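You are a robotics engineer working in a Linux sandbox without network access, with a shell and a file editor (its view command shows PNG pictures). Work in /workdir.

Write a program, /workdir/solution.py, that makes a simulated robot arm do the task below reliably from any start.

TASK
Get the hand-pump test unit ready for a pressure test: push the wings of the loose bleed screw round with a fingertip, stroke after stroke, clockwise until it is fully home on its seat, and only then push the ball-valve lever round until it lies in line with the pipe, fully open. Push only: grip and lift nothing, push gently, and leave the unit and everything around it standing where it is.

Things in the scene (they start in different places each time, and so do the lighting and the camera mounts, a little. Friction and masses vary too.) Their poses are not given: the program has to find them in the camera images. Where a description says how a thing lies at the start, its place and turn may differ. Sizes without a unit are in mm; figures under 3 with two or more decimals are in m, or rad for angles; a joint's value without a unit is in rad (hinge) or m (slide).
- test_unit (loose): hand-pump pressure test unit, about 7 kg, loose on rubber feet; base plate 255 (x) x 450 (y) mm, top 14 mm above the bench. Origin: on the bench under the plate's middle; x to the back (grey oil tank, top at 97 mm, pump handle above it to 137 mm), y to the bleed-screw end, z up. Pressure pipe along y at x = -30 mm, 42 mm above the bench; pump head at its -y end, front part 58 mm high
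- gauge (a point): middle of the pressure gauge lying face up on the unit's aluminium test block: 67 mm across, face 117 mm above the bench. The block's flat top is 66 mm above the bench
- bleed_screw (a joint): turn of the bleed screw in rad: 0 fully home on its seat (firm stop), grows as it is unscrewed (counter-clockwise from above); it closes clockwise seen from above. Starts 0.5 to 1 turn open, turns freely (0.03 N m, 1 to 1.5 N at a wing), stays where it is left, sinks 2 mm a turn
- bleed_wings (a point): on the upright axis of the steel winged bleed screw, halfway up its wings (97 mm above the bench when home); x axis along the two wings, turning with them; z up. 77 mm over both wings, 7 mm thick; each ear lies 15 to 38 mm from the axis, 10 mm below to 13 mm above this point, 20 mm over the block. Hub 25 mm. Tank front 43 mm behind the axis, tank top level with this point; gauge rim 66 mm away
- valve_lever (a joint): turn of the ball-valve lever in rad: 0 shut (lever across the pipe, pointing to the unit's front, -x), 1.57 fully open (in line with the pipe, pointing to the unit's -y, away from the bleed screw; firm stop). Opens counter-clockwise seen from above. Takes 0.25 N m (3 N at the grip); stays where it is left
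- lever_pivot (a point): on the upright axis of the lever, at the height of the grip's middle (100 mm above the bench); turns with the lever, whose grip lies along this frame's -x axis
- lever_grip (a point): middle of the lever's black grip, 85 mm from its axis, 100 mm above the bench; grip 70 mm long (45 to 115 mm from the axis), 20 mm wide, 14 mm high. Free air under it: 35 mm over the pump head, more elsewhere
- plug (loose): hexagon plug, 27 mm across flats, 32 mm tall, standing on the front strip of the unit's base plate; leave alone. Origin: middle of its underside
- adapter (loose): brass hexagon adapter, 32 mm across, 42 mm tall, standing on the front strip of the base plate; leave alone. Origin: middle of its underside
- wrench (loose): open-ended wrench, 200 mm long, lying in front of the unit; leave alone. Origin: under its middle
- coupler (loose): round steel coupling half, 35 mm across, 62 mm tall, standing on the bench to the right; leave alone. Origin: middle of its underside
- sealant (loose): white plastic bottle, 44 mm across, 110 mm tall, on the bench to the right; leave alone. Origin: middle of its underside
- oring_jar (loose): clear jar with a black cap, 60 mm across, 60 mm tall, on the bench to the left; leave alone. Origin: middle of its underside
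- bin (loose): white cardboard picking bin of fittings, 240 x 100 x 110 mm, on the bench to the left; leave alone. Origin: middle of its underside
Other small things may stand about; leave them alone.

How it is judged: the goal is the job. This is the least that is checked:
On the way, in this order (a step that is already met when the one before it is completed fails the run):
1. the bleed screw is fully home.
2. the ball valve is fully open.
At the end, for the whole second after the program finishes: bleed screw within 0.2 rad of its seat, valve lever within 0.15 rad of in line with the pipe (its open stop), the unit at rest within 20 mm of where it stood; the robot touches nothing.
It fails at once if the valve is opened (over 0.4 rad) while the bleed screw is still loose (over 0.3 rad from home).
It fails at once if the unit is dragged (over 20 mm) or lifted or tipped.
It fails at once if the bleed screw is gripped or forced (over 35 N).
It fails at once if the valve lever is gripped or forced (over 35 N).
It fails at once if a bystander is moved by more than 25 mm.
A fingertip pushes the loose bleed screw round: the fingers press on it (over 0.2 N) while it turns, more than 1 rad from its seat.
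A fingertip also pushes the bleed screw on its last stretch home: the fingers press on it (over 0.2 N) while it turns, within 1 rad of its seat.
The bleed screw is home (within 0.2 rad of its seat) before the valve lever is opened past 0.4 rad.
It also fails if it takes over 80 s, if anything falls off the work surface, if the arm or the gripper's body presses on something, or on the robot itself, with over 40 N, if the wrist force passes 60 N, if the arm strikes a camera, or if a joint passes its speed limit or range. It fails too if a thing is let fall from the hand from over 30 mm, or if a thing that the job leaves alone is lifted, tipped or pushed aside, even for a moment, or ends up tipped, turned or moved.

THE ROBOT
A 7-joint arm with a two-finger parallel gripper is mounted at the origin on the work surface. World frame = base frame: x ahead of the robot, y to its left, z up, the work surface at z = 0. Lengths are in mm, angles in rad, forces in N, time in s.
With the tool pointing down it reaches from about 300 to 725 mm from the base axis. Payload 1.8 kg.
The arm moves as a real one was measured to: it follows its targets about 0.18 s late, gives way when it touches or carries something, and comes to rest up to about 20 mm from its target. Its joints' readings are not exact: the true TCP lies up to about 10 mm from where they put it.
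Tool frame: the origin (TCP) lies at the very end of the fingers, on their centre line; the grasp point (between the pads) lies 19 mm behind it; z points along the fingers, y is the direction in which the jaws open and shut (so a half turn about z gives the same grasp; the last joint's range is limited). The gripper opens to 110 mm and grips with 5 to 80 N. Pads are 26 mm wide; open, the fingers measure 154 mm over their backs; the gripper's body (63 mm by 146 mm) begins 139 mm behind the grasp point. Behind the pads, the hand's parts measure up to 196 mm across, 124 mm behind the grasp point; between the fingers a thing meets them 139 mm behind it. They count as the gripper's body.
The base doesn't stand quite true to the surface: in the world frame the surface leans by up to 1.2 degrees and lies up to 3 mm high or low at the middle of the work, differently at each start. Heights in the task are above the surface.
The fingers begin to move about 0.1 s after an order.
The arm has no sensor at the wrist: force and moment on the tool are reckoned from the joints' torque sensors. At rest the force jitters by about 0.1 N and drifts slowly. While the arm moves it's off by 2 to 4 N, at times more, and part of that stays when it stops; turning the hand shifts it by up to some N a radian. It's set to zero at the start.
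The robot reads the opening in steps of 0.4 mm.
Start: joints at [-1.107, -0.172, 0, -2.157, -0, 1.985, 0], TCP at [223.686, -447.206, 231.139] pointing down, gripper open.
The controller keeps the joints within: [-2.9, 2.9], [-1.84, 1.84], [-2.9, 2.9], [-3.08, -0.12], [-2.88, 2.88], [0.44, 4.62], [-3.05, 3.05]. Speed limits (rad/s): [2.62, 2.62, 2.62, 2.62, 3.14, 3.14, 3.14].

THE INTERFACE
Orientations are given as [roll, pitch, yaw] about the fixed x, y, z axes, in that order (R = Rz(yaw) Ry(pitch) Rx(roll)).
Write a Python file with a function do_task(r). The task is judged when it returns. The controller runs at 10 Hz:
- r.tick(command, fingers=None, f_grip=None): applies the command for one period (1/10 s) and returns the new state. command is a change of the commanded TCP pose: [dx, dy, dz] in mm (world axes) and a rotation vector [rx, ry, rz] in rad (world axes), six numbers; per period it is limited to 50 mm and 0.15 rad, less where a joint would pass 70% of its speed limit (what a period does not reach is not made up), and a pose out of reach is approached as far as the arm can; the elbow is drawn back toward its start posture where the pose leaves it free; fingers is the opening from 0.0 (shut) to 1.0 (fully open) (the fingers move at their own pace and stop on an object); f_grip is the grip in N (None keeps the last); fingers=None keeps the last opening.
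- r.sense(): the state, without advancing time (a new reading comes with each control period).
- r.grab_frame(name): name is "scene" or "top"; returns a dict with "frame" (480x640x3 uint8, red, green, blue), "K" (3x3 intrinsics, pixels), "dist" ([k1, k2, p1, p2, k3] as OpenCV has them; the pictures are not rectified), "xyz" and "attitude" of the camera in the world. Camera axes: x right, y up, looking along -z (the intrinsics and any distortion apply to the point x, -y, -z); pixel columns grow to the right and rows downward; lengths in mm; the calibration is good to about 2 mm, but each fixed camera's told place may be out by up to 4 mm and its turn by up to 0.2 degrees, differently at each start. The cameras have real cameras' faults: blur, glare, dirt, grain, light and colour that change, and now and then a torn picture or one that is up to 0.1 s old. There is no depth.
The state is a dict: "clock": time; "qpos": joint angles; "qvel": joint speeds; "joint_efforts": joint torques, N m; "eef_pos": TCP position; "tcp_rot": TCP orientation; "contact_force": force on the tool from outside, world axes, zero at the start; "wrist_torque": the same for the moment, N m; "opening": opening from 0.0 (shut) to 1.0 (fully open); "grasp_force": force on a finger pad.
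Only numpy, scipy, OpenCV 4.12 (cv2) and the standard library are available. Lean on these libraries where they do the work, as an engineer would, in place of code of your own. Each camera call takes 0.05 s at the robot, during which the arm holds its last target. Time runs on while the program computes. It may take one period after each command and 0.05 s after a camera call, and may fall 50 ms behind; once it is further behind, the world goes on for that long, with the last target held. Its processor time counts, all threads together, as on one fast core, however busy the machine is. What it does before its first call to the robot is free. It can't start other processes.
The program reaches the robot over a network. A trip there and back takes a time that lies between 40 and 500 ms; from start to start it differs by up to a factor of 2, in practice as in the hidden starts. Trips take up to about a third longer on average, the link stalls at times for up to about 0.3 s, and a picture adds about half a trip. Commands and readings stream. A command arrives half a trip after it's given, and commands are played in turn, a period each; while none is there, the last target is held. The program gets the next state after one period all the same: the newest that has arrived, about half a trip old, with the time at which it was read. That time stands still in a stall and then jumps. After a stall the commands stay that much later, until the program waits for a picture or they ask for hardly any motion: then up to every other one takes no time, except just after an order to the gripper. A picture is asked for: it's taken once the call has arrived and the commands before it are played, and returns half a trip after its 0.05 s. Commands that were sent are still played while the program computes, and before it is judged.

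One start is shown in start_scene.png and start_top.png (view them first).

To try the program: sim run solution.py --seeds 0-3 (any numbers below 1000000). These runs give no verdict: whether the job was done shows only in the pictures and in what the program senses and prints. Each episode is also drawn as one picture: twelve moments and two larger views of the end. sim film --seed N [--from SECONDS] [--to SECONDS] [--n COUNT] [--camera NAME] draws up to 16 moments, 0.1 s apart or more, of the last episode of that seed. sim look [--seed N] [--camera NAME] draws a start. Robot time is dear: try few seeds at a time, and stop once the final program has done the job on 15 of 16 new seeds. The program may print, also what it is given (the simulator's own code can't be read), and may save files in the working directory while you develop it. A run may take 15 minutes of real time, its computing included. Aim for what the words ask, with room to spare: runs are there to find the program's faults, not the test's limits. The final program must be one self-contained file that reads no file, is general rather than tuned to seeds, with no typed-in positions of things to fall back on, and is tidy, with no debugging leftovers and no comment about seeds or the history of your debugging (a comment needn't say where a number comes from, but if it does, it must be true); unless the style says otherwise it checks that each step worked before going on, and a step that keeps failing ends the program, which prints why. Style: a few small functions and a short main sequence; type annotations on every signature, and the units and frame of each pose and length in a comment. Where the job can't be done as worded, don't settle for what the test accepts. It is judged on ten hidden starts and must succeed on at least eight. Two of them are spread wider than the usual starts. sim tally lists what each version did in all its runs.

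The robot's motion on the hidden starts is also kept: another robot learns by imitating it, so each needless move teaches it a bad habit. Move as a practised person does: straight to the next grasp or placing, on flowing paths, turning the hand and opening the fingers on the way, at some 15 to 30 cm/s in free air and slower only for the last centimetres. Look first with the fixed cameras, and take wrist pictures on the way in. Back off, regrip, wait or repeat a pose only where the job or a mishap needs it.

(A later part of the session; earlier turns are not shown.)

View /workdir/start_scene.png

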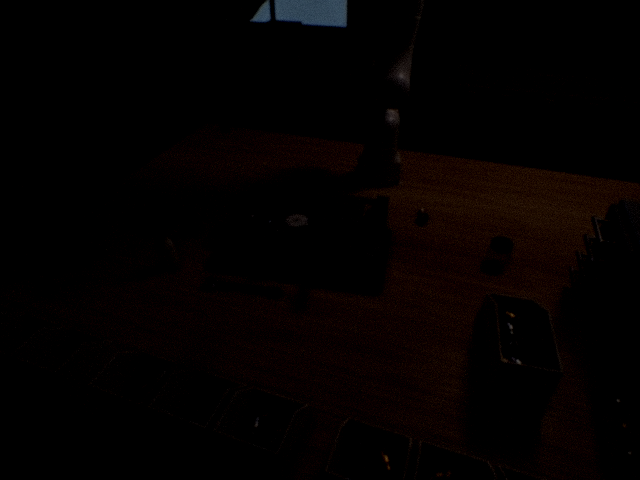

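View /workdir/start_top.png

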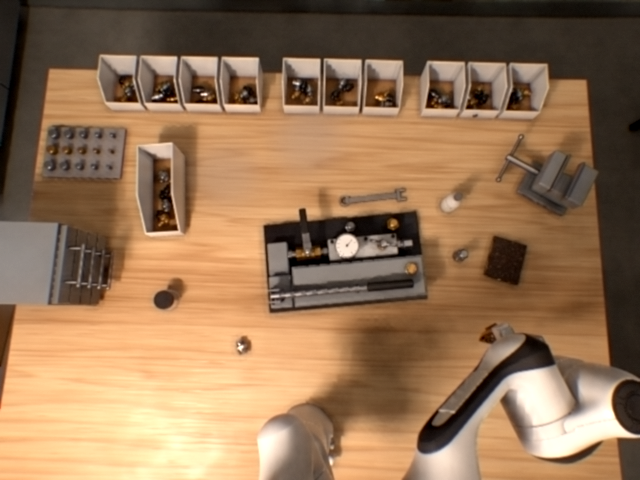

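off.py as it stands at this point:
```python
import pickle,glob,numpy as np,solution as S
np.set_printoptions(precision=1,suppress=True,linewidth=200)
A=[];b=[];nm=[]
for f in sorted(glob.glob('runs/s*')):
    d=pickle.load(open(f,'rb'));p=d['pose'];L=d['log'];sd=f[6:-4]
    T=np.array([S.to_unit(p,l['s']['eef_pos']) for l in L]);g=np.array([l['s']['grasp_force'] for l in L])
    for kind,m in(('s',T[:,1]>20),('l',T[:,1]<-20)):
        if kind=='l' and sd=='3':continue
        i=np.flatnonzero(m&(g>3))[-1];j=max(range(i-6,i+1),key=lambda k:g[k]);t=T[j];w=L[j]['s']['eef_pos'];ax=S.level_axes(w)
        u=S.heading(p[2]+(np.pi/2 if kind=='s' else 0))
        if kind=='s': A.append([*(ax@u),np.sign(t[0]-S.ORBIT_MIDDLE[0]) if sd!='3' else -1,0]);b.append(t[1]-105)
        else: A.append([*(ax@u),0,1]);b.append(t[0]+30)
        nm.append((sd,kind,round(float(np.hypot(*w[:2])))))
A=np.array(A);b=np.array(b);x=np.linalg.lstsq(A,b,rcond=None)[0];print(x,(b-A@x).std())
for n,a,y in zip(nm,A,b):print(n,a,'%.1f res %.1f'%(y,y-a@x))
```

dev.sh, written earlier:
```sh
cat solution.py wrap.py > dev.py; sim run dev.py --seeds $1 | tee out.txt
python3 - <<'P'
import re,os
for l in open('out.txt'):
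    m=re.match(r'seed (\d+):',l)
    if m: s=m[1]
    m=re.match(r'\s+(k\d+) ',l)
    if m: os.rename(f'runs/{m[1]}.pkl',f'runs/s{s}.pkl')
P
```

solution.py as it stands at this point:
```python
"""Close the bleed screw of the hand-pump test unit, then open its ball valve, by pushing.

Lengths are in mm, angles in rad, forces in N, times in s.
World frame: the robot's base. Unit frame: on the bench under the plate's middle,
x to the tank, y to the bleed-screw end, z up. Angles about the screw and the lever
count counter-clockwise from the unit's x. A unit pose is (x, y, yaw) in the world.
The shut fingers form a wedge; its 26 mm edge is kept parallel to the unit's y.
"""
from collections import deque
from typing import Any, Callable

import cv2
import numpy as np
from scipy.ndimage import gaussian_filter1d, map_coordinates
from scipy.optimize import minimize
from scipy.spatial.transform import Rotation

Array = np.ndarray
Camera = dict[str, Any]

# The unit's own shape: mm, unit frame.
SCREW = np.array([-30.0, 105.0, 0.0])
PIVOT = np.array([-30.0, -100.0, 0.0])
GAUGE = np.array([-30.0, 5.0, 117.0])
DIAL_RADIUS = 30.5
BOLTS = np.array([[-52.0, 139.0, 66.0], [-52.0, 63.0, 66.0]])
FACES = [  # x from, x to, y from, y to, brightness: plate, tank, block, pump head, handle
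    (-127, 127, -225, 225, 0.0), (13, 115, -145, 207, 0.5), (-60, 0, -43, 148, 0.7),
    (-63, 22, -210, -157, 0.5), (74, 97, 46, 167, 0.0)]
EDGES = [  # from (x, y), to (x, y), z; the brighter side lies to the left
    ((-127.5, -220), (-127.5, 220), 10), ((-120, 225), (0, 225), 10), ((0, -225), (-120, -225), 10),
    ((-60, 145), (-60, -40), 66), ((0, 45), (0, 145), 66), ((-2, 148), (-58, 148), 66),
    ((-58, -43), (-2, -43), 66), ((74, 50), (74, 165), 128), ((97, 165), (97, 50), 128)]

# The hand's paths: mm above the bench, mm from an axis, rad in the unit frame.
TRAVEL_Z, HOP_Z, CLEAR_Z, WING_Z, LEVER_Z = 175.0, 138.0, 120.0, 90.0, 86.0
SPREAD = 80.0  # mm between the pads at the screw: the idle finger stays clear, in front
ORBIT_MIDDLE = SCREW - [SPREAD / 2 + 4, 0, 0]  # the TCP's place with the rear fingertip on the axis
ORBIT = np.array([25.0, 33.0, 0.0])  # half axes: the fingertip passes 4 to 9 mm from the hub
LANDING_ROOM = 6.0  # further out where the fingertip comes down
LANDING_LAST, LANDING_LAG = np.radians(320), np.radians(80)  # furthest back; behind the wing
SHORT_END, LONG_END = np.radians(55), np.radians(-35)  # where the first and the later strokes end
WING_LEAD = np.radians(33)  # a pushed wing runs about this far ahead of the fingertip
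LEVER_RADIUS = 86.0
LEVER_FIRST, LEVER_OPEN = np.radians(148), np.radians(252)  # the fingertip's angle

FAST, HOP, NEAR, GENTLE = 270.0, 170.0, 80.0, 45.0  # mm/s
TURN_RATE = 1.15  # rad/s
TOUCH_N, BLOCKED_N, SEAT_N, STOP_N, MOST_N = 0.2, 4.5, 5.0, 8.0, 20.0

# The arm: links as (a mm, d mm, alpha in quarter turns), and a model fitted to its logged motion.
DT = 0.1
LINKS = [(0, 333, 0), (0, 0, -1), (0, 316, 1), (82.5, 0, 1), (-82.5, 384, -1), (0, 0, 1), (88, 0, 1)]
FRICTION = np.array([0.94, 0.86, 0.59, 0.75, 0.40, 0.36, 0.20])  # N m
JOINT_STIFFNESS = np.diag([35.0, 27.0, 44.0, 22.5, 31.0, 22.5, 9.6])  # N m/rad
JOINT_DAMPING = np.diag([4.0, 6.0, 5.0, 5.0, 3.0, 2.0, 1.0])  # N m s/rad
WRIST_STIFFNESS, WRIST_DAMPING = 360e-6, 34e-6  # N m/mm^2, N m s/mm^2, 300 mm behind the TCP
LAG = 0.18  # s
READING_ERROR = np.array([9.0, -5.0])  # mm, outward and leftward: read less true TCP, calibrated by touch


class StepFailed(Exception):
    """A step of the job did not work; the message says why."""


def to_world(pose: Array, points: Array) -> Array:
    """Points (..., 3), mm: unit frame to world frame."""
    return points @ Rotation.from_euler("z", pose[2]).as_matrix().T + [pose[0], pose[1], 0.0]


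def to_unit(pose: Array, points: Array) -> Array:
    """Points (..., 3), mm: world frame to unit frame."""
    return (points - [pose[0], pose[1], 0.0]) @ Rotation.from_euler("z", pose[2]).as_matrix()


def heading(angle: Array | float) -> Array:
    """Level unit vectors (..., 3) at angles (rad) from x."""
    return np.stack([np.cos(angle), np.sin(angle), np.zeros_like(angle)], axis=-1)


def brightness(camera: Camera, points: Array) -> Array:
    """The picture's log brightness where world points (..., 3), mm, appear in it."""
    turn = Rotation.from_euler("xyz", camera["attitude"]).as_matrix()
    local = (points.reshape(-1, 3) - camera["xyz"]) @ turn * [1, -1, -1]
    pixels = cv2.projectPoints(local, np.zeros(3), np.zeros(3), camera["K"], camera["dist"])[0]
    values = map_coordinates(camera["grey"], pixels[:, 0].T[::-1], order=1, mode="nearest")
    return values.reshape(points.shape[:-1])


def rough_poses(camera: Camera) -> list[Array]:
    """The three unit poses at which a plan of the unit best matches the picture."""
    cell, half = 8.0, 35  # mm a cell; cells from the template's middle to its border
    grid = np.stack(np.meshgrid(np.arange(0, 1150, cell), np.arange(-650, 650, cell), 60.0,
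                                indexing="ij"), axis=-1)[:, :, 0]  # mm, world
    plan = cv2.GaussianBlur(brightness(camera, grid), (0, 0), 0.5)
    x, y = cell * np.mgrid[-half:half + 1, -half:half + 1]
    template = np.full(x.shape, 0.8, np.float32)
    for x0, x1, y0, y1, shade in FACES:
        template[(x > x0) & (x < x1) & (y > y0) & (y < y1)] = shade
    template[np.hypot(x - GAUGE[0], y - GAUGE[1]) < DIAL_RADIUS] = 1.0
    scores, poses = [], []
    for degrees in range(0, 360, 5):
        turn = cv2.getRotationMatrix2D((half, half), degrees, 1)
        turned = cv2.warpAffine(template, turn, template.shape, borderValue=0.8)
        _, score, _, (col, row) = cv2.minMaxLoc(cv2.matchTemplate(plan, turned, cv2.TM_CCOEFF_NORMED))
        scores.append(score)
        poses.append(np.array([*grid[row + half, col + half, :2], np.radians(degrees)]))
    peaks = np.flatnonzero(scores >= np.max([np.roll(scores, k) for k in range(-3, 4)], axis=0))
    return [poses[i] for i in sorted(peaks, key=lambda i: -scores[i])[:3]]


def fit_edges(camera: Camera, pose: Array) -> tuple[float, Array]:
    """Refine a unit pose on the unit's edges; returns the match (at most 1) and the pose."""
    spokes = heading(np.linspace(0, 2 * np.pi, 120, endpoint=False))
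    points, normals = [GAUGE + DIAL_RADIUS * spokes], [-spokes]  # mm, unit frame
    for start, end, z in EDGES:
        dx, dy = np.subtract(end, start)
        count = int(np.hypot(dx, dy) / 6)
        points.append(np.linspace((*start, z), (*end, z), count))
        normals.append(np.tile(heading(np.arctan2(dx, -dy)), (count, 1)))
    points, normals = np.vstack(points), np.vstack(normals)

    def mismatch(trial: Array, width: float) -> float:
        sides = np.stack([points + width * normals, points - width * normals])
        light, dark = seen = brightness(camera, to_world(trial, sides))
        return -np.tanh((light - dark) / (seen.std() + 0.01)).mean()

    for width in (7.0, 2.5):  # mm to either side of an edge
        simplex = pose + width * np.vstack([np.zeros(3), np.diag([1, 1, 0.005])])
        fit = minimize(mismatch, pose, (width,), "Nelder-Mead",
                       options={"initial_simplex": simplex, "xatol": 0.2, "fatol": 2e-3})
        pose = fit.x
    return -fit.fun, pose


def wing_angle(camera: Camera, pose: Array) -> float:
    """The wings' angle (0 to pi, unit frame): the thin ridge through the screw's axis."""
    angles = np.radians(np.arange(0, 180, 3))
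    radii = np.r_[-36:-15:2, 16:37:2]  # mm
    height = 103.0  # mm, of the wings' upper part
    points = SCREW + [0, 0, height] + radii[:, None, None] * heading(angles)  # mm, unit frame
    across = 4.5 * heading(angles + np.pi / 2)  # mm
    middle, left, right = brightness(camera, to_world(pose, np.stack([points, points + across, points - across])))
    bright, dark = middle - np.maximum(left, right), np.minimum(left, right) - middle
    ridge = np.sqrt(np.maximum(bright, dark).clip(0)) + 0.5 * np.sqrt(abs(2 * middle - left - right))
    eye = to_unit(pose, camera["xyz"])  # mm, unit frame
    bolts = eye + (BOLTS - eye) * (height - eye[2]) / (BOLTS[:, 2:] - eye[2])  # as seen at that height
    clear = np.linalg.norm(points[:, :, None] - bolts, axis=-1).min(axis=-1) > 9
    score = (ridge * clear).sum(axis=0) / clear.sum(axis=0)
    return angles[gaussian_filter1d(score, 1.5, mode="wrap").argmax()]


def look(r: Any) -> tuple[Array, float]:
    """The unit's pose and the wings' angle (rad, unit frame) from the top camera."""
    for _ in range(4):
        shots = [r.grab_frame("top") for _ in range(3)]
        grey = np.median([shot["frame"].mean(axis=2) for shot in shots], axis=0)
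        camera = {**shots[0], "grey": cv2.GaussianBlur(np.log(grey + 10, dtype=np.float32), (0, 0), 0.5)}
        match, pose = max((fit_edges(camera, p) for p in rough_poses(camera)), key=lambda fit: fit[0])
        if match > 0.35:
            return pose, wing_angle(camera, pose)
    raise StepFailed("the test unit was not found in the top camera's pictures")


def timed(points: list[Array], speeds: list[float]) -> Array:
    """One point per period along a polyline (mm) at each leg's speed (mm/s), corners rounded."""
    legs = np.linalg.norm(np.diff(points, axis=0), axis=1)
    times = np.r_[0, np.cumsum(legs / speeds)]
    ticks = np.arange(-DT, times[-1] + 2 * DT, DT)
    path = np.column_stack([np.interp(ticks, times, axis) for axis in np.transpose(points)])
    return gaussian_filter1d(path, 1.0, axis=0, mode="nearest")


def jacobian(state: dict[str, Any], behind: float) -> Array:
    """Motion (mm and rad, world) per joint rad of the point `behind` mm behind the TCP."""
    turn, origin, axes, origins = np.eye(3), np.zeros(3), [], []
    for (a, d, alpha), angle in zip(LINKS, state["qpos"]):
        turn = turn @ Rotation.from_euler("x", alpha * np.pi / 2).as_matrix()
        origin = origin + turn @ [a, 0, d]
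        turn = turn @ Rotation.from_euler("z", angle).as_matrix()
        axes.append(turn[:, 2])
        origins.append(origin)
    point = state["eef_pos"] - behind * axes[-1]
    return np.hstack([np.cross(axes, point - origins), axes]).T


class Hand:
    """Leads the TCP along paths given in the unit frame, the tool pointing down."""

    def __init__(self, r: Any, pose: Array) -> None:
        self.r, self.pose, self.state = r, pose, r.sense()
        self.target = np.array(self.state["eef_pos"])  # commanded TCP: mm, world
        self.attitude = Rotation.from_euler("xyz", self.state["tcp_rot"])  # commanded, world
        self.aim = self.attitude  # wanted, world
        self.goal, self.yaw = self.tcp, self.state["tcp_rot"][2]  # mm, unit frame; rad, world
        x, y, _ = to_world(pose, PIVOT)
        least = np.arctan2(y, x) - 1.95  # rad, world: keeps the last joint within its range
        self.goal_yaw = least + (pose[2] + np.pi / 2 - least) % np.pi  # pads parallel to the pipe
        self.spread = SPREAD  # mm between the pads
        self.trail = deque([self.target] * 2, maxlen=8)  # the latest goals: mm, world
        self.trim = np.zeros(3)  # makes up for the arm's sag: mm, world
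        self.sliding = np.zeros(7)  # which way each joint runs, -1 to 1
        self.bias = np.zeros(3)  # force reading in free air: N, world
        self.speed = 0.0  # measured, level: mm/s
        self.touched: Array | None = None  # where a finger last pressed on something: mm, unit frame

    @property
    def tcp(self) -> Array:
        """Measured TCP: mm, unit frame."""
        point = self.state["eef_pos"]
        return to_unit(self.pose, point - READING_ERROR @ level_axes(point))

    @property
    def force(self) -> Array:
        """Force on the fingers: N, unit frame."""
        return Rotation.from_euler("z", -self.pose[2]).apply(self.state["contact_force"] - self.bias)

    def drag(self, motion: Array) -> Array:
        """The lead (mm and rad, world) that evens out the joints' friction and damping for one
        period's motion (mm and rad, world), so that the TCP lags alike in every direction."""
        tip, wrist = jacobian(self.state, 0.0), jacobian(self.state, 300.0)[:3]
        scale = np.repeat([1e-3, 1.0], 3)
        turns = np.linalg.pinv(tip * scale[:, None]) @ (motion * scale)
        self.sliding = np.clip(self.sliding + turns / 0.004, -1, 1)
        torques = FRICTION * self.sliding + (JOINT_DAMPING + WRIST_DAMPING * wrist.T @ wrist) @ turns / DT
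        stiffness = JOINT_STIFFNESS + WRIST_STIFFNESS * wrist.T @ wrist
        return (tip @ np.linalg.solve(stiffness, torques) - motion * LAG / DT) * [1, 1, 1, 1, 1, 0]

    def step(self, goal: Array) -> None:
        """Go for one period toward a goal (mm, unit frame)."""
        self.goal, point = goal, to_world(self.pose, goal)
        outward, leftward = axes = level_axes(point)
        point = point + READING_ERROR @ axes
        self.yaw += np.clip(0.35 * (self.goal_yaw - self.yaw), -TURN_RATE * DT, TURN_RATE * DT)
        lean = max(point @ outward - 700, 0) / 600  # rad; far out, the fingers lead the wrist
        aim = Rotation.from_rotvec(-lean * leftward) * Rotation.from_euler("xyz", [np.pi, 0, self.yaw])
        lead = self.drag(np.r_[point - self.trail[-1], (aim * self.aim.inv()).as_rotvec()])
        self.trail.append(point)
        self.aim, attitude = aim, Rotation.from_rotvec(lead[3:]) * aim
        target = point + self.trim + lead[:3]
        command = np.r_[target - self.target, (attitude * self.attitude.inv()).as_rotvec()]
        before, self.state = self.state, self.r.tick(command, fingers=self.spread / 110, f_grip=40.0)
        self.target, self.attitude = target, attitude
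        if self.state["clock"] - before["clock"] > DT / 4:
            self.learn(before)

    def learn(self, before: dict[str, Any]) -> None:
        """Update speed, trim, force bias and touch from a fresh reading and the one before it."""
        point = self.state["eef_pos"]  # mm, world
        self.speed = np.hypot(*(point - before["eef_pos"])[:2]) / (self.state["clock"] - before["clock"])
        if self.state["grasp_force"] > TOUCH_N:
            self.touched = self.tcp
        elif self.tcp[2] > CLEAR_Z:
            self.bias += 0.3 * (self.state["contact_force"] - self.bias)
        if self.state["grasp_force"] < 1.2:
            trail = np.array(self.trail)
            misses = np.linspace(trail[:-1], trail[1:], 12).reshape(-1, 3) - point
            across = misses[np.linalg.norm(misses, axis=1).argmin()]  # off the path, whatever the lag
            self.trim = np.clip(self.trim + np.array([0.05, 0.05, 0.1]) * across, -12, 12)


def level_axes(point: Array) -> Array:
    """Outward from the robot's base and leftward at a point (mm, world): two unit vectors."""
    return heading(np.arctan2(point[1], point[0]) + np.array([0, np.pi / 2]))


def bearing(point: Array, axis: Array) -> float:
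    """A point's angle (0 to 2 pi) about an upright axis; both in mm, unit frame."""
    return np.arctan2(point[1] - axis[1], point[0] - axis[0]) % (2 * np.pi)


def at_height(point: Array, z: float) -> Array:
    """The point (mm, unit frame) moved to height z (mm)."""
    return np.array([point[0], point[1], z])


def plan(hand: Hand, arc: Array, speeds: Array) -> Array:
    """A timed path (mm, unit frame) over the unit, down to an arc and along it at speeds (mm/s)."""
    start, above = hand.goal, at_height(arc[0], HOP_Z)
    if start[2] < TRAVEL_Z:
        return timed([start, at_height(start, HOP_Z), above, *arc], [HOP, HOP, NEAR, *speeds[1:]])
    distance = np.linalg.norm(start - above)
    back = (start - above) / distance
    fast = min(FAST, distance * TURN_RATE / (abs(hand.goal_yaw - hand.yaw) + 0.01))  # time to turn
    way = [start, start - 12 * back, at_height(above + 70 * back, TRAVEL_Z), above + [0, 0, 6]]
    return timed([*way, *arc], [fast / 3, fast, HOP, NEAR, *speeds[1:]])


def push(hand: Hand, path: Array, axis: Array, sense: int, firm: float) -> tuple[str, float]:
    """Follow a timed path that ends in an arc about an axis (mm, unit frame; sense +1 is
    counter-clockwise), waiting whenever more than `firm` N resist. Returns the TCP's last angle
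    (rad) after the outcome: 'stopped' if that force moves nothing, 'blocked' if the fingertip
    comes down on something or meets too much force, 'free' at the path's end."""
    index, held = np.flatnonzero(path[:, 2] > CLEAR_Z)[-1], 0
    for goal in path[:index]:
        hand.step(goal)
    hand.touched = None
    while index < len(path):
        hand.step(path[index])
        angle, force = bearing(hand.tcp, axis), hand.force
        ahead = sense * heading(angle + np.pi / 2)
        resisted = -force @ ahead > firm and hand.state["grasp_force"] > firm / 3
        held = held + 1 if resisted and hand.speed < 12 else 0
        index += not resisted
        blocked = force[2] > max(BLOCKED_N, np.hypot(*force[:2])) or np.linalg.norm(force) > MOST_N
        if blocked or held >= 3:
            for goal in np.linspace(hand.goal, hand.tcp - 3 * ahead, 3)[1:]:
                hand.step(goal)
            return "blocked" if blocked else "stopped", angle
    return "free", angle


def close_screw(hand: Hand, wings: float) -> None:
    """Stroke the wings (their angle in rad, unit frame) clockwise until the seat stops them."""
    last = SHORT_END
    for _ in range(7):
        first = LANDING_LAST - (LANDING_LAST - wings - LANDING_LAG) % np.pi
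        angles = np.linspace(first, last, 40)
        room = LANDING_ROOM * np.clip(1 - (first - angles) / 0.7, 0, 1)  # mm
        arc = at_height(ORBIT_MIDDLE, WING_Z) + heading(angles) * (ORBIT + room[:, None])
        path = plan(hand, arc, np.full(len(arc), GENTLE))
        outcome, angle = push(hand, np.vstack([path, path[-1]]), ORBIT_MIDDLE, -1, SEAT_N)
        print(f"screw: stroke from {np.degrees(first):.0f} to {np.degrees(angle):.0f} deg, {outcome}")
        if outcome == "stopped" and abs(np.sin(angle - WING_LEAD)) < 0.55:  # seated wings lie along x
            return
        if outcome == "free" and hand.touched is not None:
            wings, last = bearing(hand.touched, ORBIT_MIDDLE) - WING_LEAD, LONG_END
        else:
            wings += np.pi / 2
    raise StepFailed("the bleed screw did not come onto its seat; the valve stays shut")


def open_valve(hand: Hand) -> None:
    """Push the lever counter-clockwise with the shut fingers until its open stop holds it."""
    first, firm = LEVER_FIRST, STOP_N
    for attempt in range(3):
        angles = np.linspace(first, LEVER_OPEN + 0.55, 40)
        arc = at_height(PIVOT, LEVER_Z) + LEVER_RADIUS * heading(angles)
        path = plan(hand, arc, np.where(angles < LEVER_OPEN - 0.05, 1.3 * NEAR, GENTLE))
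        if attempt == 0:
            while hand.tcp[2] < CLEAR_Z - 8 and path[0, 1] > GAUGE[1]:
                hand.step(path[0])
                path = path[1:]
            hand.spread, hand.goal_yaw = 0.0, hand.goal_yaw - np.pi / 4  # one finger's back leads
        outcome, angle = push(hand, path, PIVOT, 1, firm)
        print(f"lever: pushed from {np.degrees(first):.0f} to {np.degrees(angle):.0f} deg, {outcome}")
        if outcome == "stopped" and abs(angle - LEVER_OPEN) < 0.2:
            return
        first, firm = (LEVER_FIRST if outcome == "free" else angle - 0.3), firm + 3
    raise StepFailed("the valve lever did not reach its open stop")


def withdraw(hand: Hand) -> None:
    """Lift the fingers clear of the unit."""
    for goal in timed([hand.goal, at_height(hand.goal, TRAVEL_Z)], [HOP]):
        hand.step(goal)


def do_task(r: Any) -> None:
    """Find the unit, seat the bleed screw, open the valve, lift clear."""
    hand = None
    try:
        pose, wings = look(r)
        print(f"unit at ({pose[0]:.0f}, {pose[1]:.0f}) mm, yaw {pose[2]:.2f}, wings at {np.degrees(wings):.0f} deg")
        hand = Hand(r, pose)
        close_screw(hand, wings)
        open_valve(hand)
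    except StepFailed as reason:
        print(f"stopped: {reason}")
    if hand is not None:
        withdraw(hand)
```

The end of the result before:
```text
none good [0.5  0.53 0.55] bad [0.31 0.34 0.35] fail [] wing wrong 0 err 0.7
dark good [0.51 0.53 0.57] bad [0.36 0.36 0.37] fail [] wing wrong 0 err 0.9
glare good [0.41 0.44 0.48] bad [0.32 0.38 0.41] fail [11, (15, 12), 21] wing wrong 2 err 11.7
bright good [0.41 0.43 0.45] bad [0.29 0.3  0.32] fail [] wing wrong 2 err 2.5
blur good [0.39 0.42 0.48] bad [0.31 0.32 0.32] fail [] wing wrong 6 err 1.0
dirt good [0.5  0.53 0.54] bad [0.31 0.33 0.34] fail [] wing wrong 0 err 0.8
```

```bash
cd /workdir; python3 - <<'E'
s=open('solution.py').read()
s=s.replace('''    plan = cv2.GaussianBlur(brightness(camera, grid), (0, 0), 0.5)
''','''    view = detail(brightness(camera, grid))
''').replace('''    scores, poses = [], []
''','''    template, scores, poses = detail(template), [], []
''').replace("template.shape, borderValue=0.8)","template.shape)").replace("matchTemplate(plan,","matchTemplate(view,")
s=s.replace('''def rough_poses''','''def detail(image: Array) -> Array:
    """An image's local contrast, freed of glare and shading."""
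    fine = cv2.GaussianBlur(image, (0, 0), 0.7) - cv2.GaussianBlur(image, (0, 0), 4)
    return fine / np.sqrt(cv2.GaussianBlur(fine * fine, (0, 0), 8) + 0.005)


def rough_poses''')
open('solution.py','w').write(s)
E
python3 tv2.py
```

```text
none good [0.5  0.53 0.55] bad [0.31 0.34 0.35] fail [] wing wrong 0 err 0.7
dark good [0.51 0.53 0.57] bad [0.35 0.36 0.36] fail [] wing wrong 0 err 0.9
glare good [0.33 0.33 0.33] bad [0.32 0.38 0.41] fail [(15, 12), 21] wing wrong 3 err 11.7
bright good [0.41 0.42 0.45] bad [0.29 0.3  0.32] fail [] wing wrong 2 err 2.5
blur good [0.39 0.42 0.48] bad [0.31 0.32 0.32] fail [] wing wrong 6 err 1.0
dirt good [0.5  0.53 0.54] bad [0.32 0.33 0.34] fail [] wing wrong 0 err 0.8
```

```bash
cd /workdir; cp wrap.py wrap0.py; cat >> wrap.py <<'E'
_wa=wing_angle
def wing_angle(c,p): return (_wa(c,p)-np.radians([80,60,100][int(p[0])%3]))%np.pi
E
bash dev.sh 0,8,22; cp wrap0.py wrap.py; python3 show.py 0,8,22
```

View /workdir/m.png

```text
seed 0: ran (21.77 s, 0.1 s of it while the program computed)
  peaks (forces smoothed over 0.04 s; joint_speed as a share of its limit): {'wrist_N': 14.39, 'joint_speed': 0.38}
  printed:
    unit at (588, 3) mm, yaw 4.90, wings at 17 deg
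    screw: stroke from 277 to 71 deg, free
    screw: stroke from 298 to 19 deg, stopped
    lever: pushed from 148 to 251 deg, stopped
    k308196 t=18.2
seed 8: ran (20.12 s, 0.11 s of it while the program computed)
  peaks (forces smoothed over 0.04 s; joint_speed as a share of its limit): {'wrist_N': 11.78, 'joint_speed': 0.42}
  printed:
    unit at (538, 167) mm, yaw 2.57, wings at 27 deg
    screw: stroke from 287 to 70 deg, free
    screw: stroke from 297 to 226 deg, stopped
    lever: pushed from 148 to 254 deg, stopped
    k332295 t=15.6
seed 22: ran (21.35 s, 0.09 s of it while the program computed)
  peaks (forces smoothed over 0.04 s; joint_speed as a share of its limit): {'wrist_N': 14.65, 'joint_speed': 0.42}
  printed:
    unit at (528, -147) mm, yaw 4.22, wings at 25 deg
    screw: stroke from 285 to 86 deg, free
    screw: stroke from 313 to 31 deg, stopped
    lever: pushed from 148 to 251 deg, stopped
    k307401 t=17.9
seed 0 drawn, picture: /workdir/pics/film_37_0.png
seed 8 drawn, picture: /workdir/pics/film_37_8.png
seed 22 drawn, picture: /workdir/pics/film_37_22.png
3 run
0 end wings 0.0 moved [-0.2 -0.1 -0. ]
8 end wings 3.0 moved [ 0.2  0.6 -0.1]
22 end wings 3.0 moved [-0.4 -0.1  0.1]
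```

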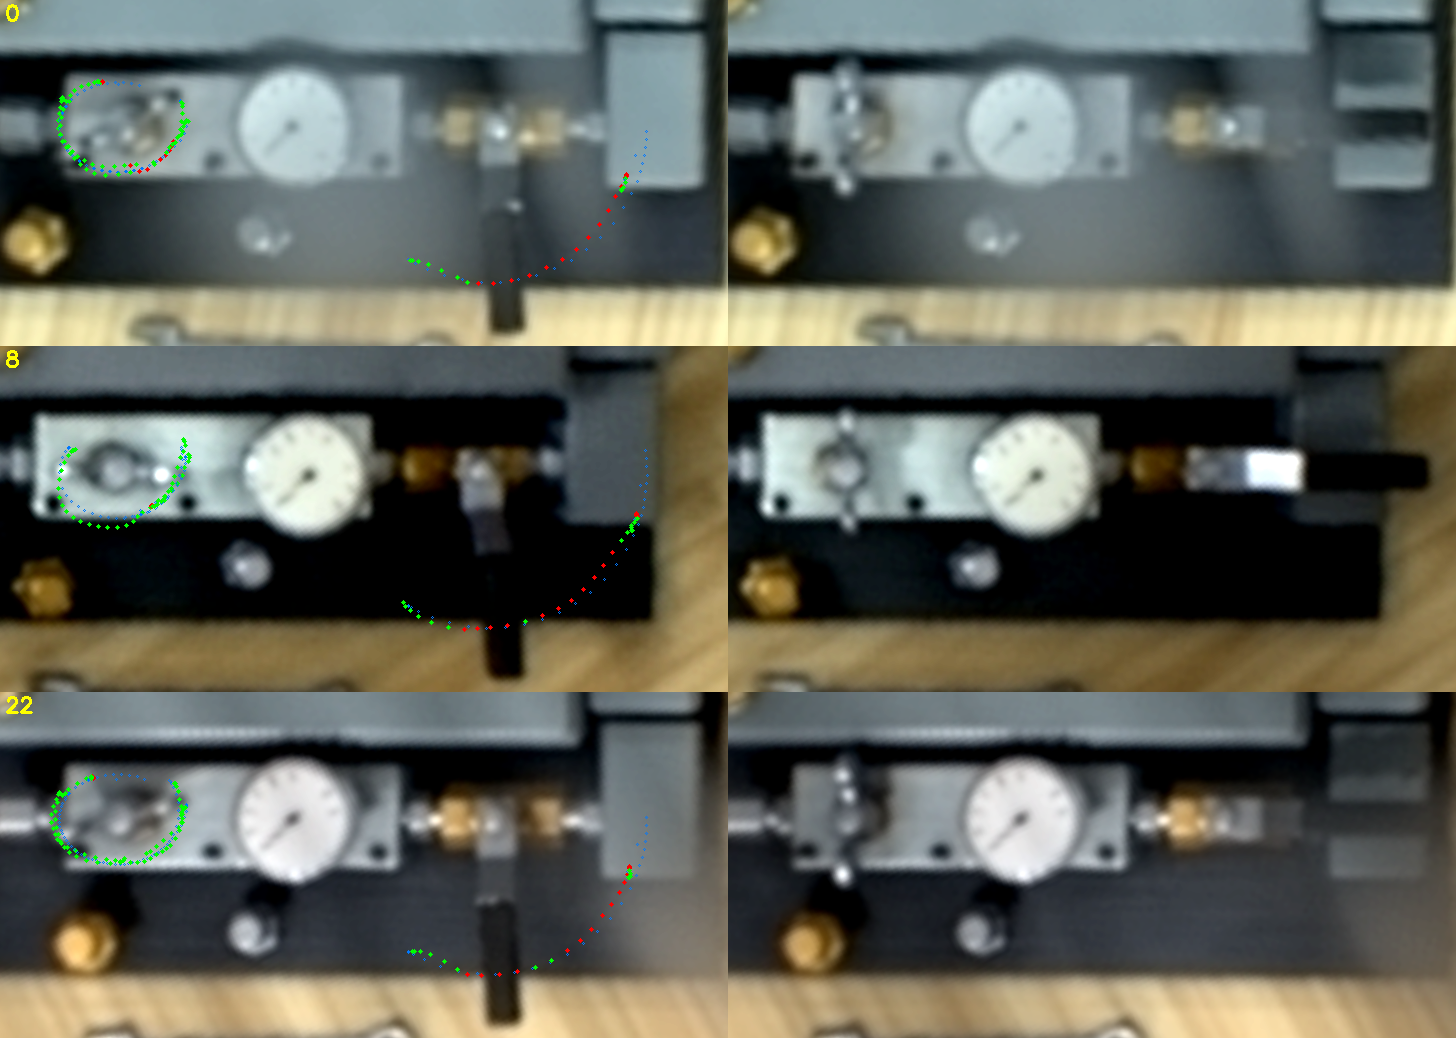

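```bash
cd /workdir; python3 show.py 0 v | sed -n '33,135p'; python3 off.py | grep -E "^\[|'0'|'8'|'22'"
```

View /workdir/pics/film_37_22.png

```text
32 3.89 [-70.2  66.3 116.7] [-69.6  65.  140.5] r40 a276 F [-0.   0.8  0.4] tr [ 0.4 -0.7 -1.1] g0.0
33 3.99 [-70.2  66.3 108.7] [-73.5  64.3 131. ] r41 a271 F [-0.7 -0.5  0.5] tr [ 0.5 -0.8 -1.1] g0.0
34 4.09 [-70.4  66.3 101. ] [-74.4  63.8 122.7] r41 a269 F [-0.7  0.  -0.3] tr [ 0.7 -1.  -1.1] g0.0
35 4.19 [-71.4  66.6  94.8] [-73.1  64.9 115.7] r40 a271 F [-0.1 -0.1 -0.2] tr [ 0.7 -1.2 -1.1] g0.0
36 4.29 [-73.8  67.3  91.3] [-71.1  66.1 108.5] r39 a274 F [ 0.8  0.4 -0.3] tr [ 0.8 -1.2 -1.1] g0.0
37 4.39 [-77.3  68.7  90.2] [-70.1  67.2 101.8] r38 a276 F [-0.7 -1.1  1.4] tr [ 0.8 -1.2 -1.1] g1.6
38 4.49 [-81.  71.  90.] [-71.7  68.4  96.9] r37 a274 F [-0.4 -0.4  2.2] tr [ 0.8 -1.2 -1.1] g1.2
39 4.59 [-84.4  73.8  90. ] [-73.7  69.   92.5] r36 a270 F [-0.4 -0.7  1.5] tr [ 0.7 -1.2 -1.1] g1.1
40 4.69 [-87.5  77.1  90. ] [-76.1  69.4  89.2] r36 a267 F [ 0.2 -0.8  0.3] tr [ 0.6 -1.2 -1. ] g0.2
41 4.79 [-90.4  80.5  90. ] [-77.8  70.   87. ] r35 a264 F [ 1.  -1.  -0.6] tr [ 0.6 -1.2 -0.7] g0.0
42 4.89 [-93.   84.1  90. ] [-79.7  72.2  85.8] r33 a260 F [ 0.8 -0.6 -0.9] tr [ 0.5 -1.1 -0.3] g0.0
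43 4.99 [-95.1  88.   90. ] [-82.   74.8  85.3] r31 a255 F [ 1.  -4.2  0.5] tr [ 0.5 -1.1 -0.3] g1.7
44 5.09 [-96.7  92.2  90. ] [-84.6  75.7  84.8] r31 a250 F [ 1.6 -4.1  0.2] tr [ 0.5 -1.1 -0.3] g1.7
45 5.19 [-97.9  96.5  90. ] [-86.9  76.9  84.8] r31 a245 F [ 2.2 -5.6  1.1] tr [ 0.5 -1.1 -0.3] g1.9
46 5.29 [-98.5 100.9  90. ] [-89.5  78.9  84.9] r30 a239 F [ 0.5 -4.6  0.7] tr [ 0.5 -1.1 -0.3] g1.9
47 5.39 [-98.7 105.4  90. ] [-93.3  85.8  86.2] r27 a225 F [ 0.4 -0.2 -0.2] tr [ 0.5 -1.1  0.1] g0.0
48 5.49 [-98.5 109.8  90. ] [-94.6  94.7  87.5] r23 a207 F [ 0.9 -1.1  0.1] tr [ 0.4 -1.   0.3] g1.0
49 5.59 [-97.7 114.3  90. ] [-95.2  98.4  86.9] r22 a197 F [ 0.4 -4.4  0. ] tr [ 0.4 -1.   0.3] g1.3
50 5.69 [-96.5 118.6  90. ] [-95.2 101.5  86.4] r21 a189 F [ 0.6 -3.1 -0.3] tr [ 0.4 -0.8  0.7] g1.1
51 5.79 [-94.8 122.7  90. ] [-95.6 107.1  86.7] r22 a174 F [-0.7 -1.4 -0.3] tr [ 0.4 -0.7  1. ] g0.8
52 5.89 [-92.5 126.5  90. ] [-95.4 113.7  87.3] r23 a158 F [-0.2 -0.2 -0.4] tr [ 0.4 -0.5  1.3] g0.6
53 5.99 [-89.8 130.   90. ] [-94.2 119.3  87.9] r25 a145 F [-1.1 -0.6 -0. ] tr [ 0.4 -0.4  1.5] g0.6
54 6.09 [-86.5 133.   90. ] [-92.4 123.8  88.5] r26 a134 F [-1.6 -0.5 -1.6] tr [ 0.4 -0.4  1.7] g0.6
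55 6.19 [-82.8 135.3  90. ] [-90.1 127.2  88.9] r27 a126 F [-0.6 -0.4 -0.5] tr [ 0.5 -0.3  1.8] g0.7
56 6.29 [-78.7 136.9  90. ] [-87.5 130.1  89.4] r29 a118 F [-1.3 -0.4 -0.5] tr [ 0.5 -0.2  1.8] g0.8
57 6.39 [-74.4 137.4  90. ] [-84.8 132.5  89.8] r29 a111 F [-1.  -0.2  0.1] tr [ 0.6 -0.2  1.8] g0.8
58 6.49 [-70. 137.  90.] [-81.8 134.5  90.1] r30 a105 F [-1.5 -0.6  0.5] tr [ 0.6 -0.1  1.8] g0.8
59 6.59 [-65.9 135.7  90. ] [-78.4 136.7  90.4] r32 a98 F [-1.6 -0.1  0.2] tr [ 0.6 -0.1  1.8] g0.7
60 6.69 [-62.6 134.   90. ] [-74.5 138.   90.5] r33 a91 F [-2.1  0.8 -0.3] tr [ 0.6 -0.2  1.7] g0.6
61 6.79 [-60.5 132.7  90. ] [-70.5 137.8  90.3] r33 a84 F [-1.6 -0.3 -0.4] tr [ 0.6 -0.2  1.7] g0.6
62 6.89 [-59.8 132.1  90. ] [-66.6 137.4  90.1] r33 a77 F [-1.8  0.4  0.1] tr [ 0.5 -0.2  1.7] g0.5
63 6.99 [-59.8 132.1  90. ] [-62.9 136.9  89.7] r34 a71 F [-1.1  0.3 -0.4] tr [ 0.4 -0.1  1.7] g0.5
64 7.09 [-59.8 132.1  91.1] [-60.  136.2  89.1] r34 a66 F [-1.   0.1 -0.4] tr [ 0.2 -0.1  1.8] g0.5
65 7.19 [-59.8 132.1  96.2] [-58.2 135.7  88.7] r35 a63 F [-1.1  0.9 -0.1] tr [0.1 0.  2. ] g0.4
66 7.29 [-59.8 131.9 107.8] [-57.5 135.6  88.6] r35 a62 F [-1.   1.1 -0.5] tr [-0.1  0.1  2.1] g0.4
67 7.39 [-59.8 130.2 122.1] [-57.8 135.6  88.7] r35 a62 F [-0.4  1.1 -0.7] tr [-0.3  0.2  2.2] g0.3
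68 7.49 [-59.8 123.9 132.7] [-58.2 135.9  90.2] r35 a63 F [ 0.1  1.  -1.6] tr [-0.5  0.3  2.2] g0.0
69 7.59 [-59.7 111.3 137.1] [-58.9 135.2  95.7] r34 a63 F [ 0.1  1.4 -2.4] tr [-0.6  0.3  2.2] g0.0
70 7.69 [-59.6  95.7 137.6] [-59.8 131.8 105.8] r30 a62 F [ 0.3  1.4 -1.7] tr [-0.6  0.3  2.2] g0.0
71 7.79 [-59.6  82.  136.2] [-60.6 124.6 118.6] r24 a56 F [-0.   1.2 -0.9] tr [-0.3  0.3  2.3] g0.0
72 7.89 [-59.5  73.9 132. ] [-61.2 116.2 130. ] r17 a41 F [0.4 1.  0.1] tr [-0.2  0.3  2.8] g0.0
73 7.99 [-59.5  71.  125.3] [-61.9 103.7 136.2] r12 a354 F [0.6 0.2 0.2] tr [-0.2  0.2  2.9] g0.0
74 8.09 [-59.5  70.6 117.6] [-62.5  88.1 137.7] r20 a304 F [-0.5 -0.1  0.2] tr [-0.1  0.   2.8] g0.0
75 8.19 [-59.5  70.5 109.6] [-62.6  77.7 136.1] r30 a293 F [ 0.6 -0.5  0.3] tr [-0.1 -0.1  2.6] g0.0
76 8.29 [-59.7  70.5 101.9] [-62.1  73.7 131. ] r34 a291 F [ 0.3 -0.9  1. ] tr [-0.1 -0.2  2.6] g0.0
77 8.39 [-60.5  70.3  95.4] [-61.4  72.5 122.8] r35 a291 F [-0.1 -0.4 -0.3] tr [-0.1 -0.3  2.6] g0.0
78 8.49 [-62.8  69.9  91.6] [-60.7  71.1 114. ] r36 a291 F [ 0.2  0.9 -0.4] tr [-0.1 -0.4  2.6] g0.0
79 8.59 [-66.5  69.7  90.2] [-60.4  70.3 105.6] r37 a291 F [ 0.2  0.3 -1.2] tr [-0.1 -0.4  2.6] g0.0
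80 8.69 [-70.8  70.   90. ] [-60.9  69.9  98.2] r37 a290 F [ 0.4 -0.  -0.8] tr [-0.1 -0.5  2.6] g0.0
81 8.79 [-75.1  71.   90. ] [-62.8  69.6  92.6] r37 a288 F [ 0.7  0.5 -1. ] tr [-0.1 -0.5  2.6] g0.0
82 8.89 [-79.2  72.6  90. ] [-66.5  69.7  89.4] r36 a282 F [ 0.   0.1 -1.2] tr [-0.1 -0.5  2.7] g0.0
83 8.99 [-83.2  74.7  90. ] [-70.9  69.9  88.5] r35 a275 F [ 1.1 -0.1 -0.6] tr [-0.1 -0.5  2.8] g0.0
84 9.09 [-86.8  77.2  90. ] [-75.2  70.5  88.8] r35 a268 F [ 0.9 -0.9 -1.1] tr [-0.  -0.5  2.9] g0.0
85 9.19 [-90.1  80.3  90. ] [-79.1  71.8  89.6] r34 a261 F [ 1.5 -0.2 -0.3] tr [ 0.  -0.5  3. ] g0.0
86 9.29 [-92.8  83.8  90. ] [-82.2  73.4  89.9] r33 a255 F [ 2.5 -1.1 -0.1] tr [ 0.  -0.5  3. ] g1.1
87 9.39 [-95.   87.7  90. ] [-83.5  75.   89.6] r31 a252 F [ 1.7 -1.8 -0.3] tr [ 0.  -0.5  3. ] g1.2
88 9.49 [-96.6  91.8  90. ] [-85.4  77.   89.5] r30 a248 F [ 2.6 -2.4 -0.8] tr [ 0.  -0.5  3. ] g1.7
89 9.59 [-97.8  96.1  90. ] [-88.1  78.6  89.3] r30 a242 F [ 1.9 -3.  -0.5] tr [ 0.  -0.5  3. ] g1.3
90 9.69 [-98.5 100.5  90. ] [-91.5  81.9  89.1] r29 a233 F [ 2.8 -3.2 -0.7] tr [ 0.  -0.5  3. ] g1.5
91 9.79 [-98.7 105.   90. ] [-94.6  85.   88.7] r29 a224 F [ 1.7 -3.5 -0.7] tr [ 0.  -0.5  3. ] g1.4
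92 9.89 [-98.5 109.5  90. ] [-97.1  89.1  88.6] r28 a215 F [ 1.7 -3.6  0.5] tr [ 0.  -0.5  3. ] g1.5
93 9.99 [-97.8 113.9  90. ] [-98.4  93.5  88.6] r27 a205 F [ 1.9 -4.1 -0. ] tr [ 0.  -0.5  3. ] g1.4
94 10.09 [-96.6 118.2  90. ] [-98.9  98.3  88.8] r26 a195 F [-1.  -2.5  0.1] tr [ 0.1 -0.5  3.2] g1.1
95 10.19 [-94.9 122.3  90. ] [-100.   104.8   89.4] r26 a181 F [-0.6 -1.3 -0.4] tr [ 0.1 -0.6  3.2] g0.8
96 10.29 [-92.7 126.2  90. ] [-100.5  111.8   90. ] r27 a166 F [-0.5 -0.4 -0.8] tr [ 0.1 -0.7  3.2] g0.5
97 10.39 [-90.  129.7  90. ] [-99.7 117.8  90.6] r29 a154 F [-1.6 -0.7 -1.2] tr [ 0.1 -0.9  3.2] g0.5
98 10.49 [-86.8 132.8  90. ] [-97.4 122.4  91. ] r29 a143 F [-2.  -0.4 -1.2] tr [ 0.  -1.   3.1] g0.5
99 10.59 [-83.1 135.2  90. ] [-94.4 126.   91.3] r29 a134 F [-1.6 -0.2 -0.4] tr [ 0.  -1.   2.9] g0.6
100 10.69 [-79.  136.8  90. ] [-91.3 128.9  91.4] r29 a126 F [-1.5  0.1 -0.6] tr [-0.  -1.   2.8] g0.6
101 10.79 [-74.7 137.4  90. ] [-88.3 131.4  91.5] r30 a118 F [-1.7 -1.   0. ] tr [-0.  -1.   2.6] g0.7
102 10.89 [-70.3 137.1  90. ] [-85.3 133.7  91.5] r31 a112 F [-2.3 -0.7  0.3] tr [-0.  -1.   2.5] g0.8
103 10.99 [-66.2 135.7  90. ] [-81.8 135.5  91.5] r31 a104 F [-2.3  0.4 -1.4] tr [ 0.  -1.   2.3] g0.8
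104 11.09 [-62.3 133.6  90. ] [-77.7 136.7  91.4] r32 a97 F [-1.8 -0.1 -1.2] tr [ 0.  -1.   2.2] g0.7
105 11.19 [-59.  130.7  90. ] [-73.2 136.5  91.4] r32 a88 F [-1.8  0.1 -1.5] tr [ 0.1 -1.   2. ] g0.7
106 11.29 [-56.1 127.4  90. ] [-68.5 136.2  91.3] r32 a80 F [-1.3 -0.5 -1.4] tr [ 0.1 -1.   1.9] g0.6
107 11.39 [-53.7 123.6  90. ] [-64.  135.1  90.5] r32 a72 F [-1.6  0.7 -0.5] tr [ 0.  -1.   1.9] g0.6
108 11.49 [-51.9 119.5  90. ] [-60.  133.5  89. ] r32 a64 F [-1.2  1.  -1.2] tr [-0. -1.  2.] g0.5
109 11.59 [-50.6 115.3  90. ] [-56.5 131.4  87.3] r32 a56 F [-1.4  1.9 -0.3] tr [-0.1 -0.9  2.2] g0.5
110 11.69 [-49.7 110.9  90. ] [-53.8 128.8  86. ] r31 a50 F [-0.5  1.8 -0.4] tr [-0.2 -0.8  2.6] g0.5
111 11.79 [-49.3 106.4  90. ] [-51.8 125.3  85.5] r30 a43 F [-0.4  2.6 -1.2] tr [-0.3 -0.7  3.1] g0.5
112 11.89 [-49.4 102.   90. ] [-50.5 121.5  85.6] r29 a35 F [ 0.1  2.8 -1.7] tr [-0.3 -0.6  3.5] g0.5
113 11.99 [-50.   97.5  90. ] [-49.5 117.9  85.9] r28 a28 F [ 0.1  2.7 -2.2] tr [-0.4 -0.5  3.9] g0.5
114 12.09 [-50.9  93.3  90. ] [-48.9 113.7  86.5] r27 a19 F [-0.3  7.6 -5. ] tr [-0.4 -0.5  3.9] g3.9
115 12.19 [-50.9  93.3  90. ] [-49.1 113.8  87.9] r26 a19 F [ 0.3  6.8 -4.3] tr [-0.4 -0.5  3.9] g2.8
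116 12.29 [-50.9  93.3  90. ] [-49.2 113.7  88.8] r26 a19 F [-0.5  6.9 -4.2] tr [-0.4 -0.5  3.9] g3.4
117 12.39 [-50.9  93.3  90. ] [-49.3 113.7  89.3] r26 a19 F [-0.4  6.8 -3.9] tr [-0.4 -0.5  3.9] g3.4
118 12.49 [-50.6 104.9  89.6] [-49.3 113.8  89.3] r26 a20 F [-0.4  7.5 -3.7] tr [-0.4 -0.5  3.9] g3.5
119 12.59 [-50.3 116.6  89.3] [-49.3 113.8  89.3] r26 a20 F [-0.5  7.7 -4. ] tr [-0.4 -0.5  3.9] g3.4
120 12.69 [-50.3 116.6  90.3] [-49.2 114.6  89.7] r27 a21 F [-0.6  1.4 -1.8] tr [-0.4 -0.5  3.9] g0.5
121 12.79 [-50.3 116.6  95.4] [-49.2 114.6  90.2] r27 a21 F [-0.7  1.2 -1.5] tr [-0.4 -0.4  3.8] g0.0
122 12.89 [-50.3 116.4 107.1] [-49.  115.6  90.5] r27 a23 F [ 0.2  1.  -1.1] tr [-0.4 -0.3  3.8] g0.0
123 12.99 [-50.8 114.9 121.6] [-49.  115.9  91.3] r27 a24 F [ 0.6  0.3 -1.4] tr [-0.4 -0.2  3.8] g0.0
124 13.09 [-52.6 109.1 132.5] [-48.9 116.   93.9] r27 a24 F [ 0.1  0.7 -1.7] tr [-0.3 -0.2  3.8] g0.0
125 13.19 [-56.2  97.3 137.1] [-48.8 116.6  99.4] r28 a25 F [ 0.3  1.1 -1.6] tr [-0.4 -0.1  3.8] g0.0
126 13.29 [-61.   81.9 137.9] [-49.  113.9 108. ] r26 a20 F [ 1.4  0.1 -3.8] tr [-0.3 -0.   3.9] g0.8
127 13.39 [-65.9  65.7 138. ] [-50.  112.9 120. ] r25 a18 F [ 0.3  0.9 -0.6] tr [-0.2  0.1  3.9] g0.0
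128 13.49 [-71.   49.4 138. ] [-52.9 105.4 130.6] r21 a1 F [-0.1  0.3 -0.2] tr [-0.1  0.1  4.2] g0.0
129 13.59 [-76.   33.2 138. ] [-57.6  90.8 137. ] r22 a319 F [0.7 1.1 0.1] tr [-0.   0.1  4.2] g0.0
130 13.69 [-81.   16.9 138. ] [-63.3  71.1 139.6] r36 a288 F [-0.3  0.6  0.1] tr [-0.   0.2  4. ] g0.0
131 13.79 [-86.    0.7 138. ] [-69.   51.8 140.3] r53 a275 F [-0.5 -0.3  0. ] tr [-0.   0.2  3.8] g0.0
132 13.89 [-90.9 -15.5 138. ] [-74.4  35.1 139.9] r70 a270 F [-1.2  0.3 -0.2] tr [-0.   0.3  3.6] g0.0
133 13.99 [-95.8 -31.2 137.7] [-79.6  19.1 139.3] r86 a266 F [-0.8  0.6 -0.2] tr [-0.   0.3  3.5] g0.0
134 14.09 [-99.7 -44.1 136. ] [-84.8   3.4 138.7] r117 a118 F [-0.1  0.1 -0.4] tr [0.  0.3 3.4] g0.0
[  8.5  -4.1  14.3 -24.6] 2.73773270821023
('0', 's', 703) [1.  0.1 1.  0. ] 17.2 res -5.2
('0', 'l', 415) [ 0.1 -1.   0.   1. ] -19.9 res -0.6
('22', 's', 685) [ 1.  -0.2  1.   0. ] 23.6 res 0.0
('22', 'l', 408) [-0.4 -0.9  0.   1. ] -25.1 res -0.7
('8', 's', 580) [-0.6 -0.8 -1.   0. ] -20.0 res -3.9
('8', 'l', 748) [-0.6  0.8  0.   1. ] -31.6 res 1.2
```

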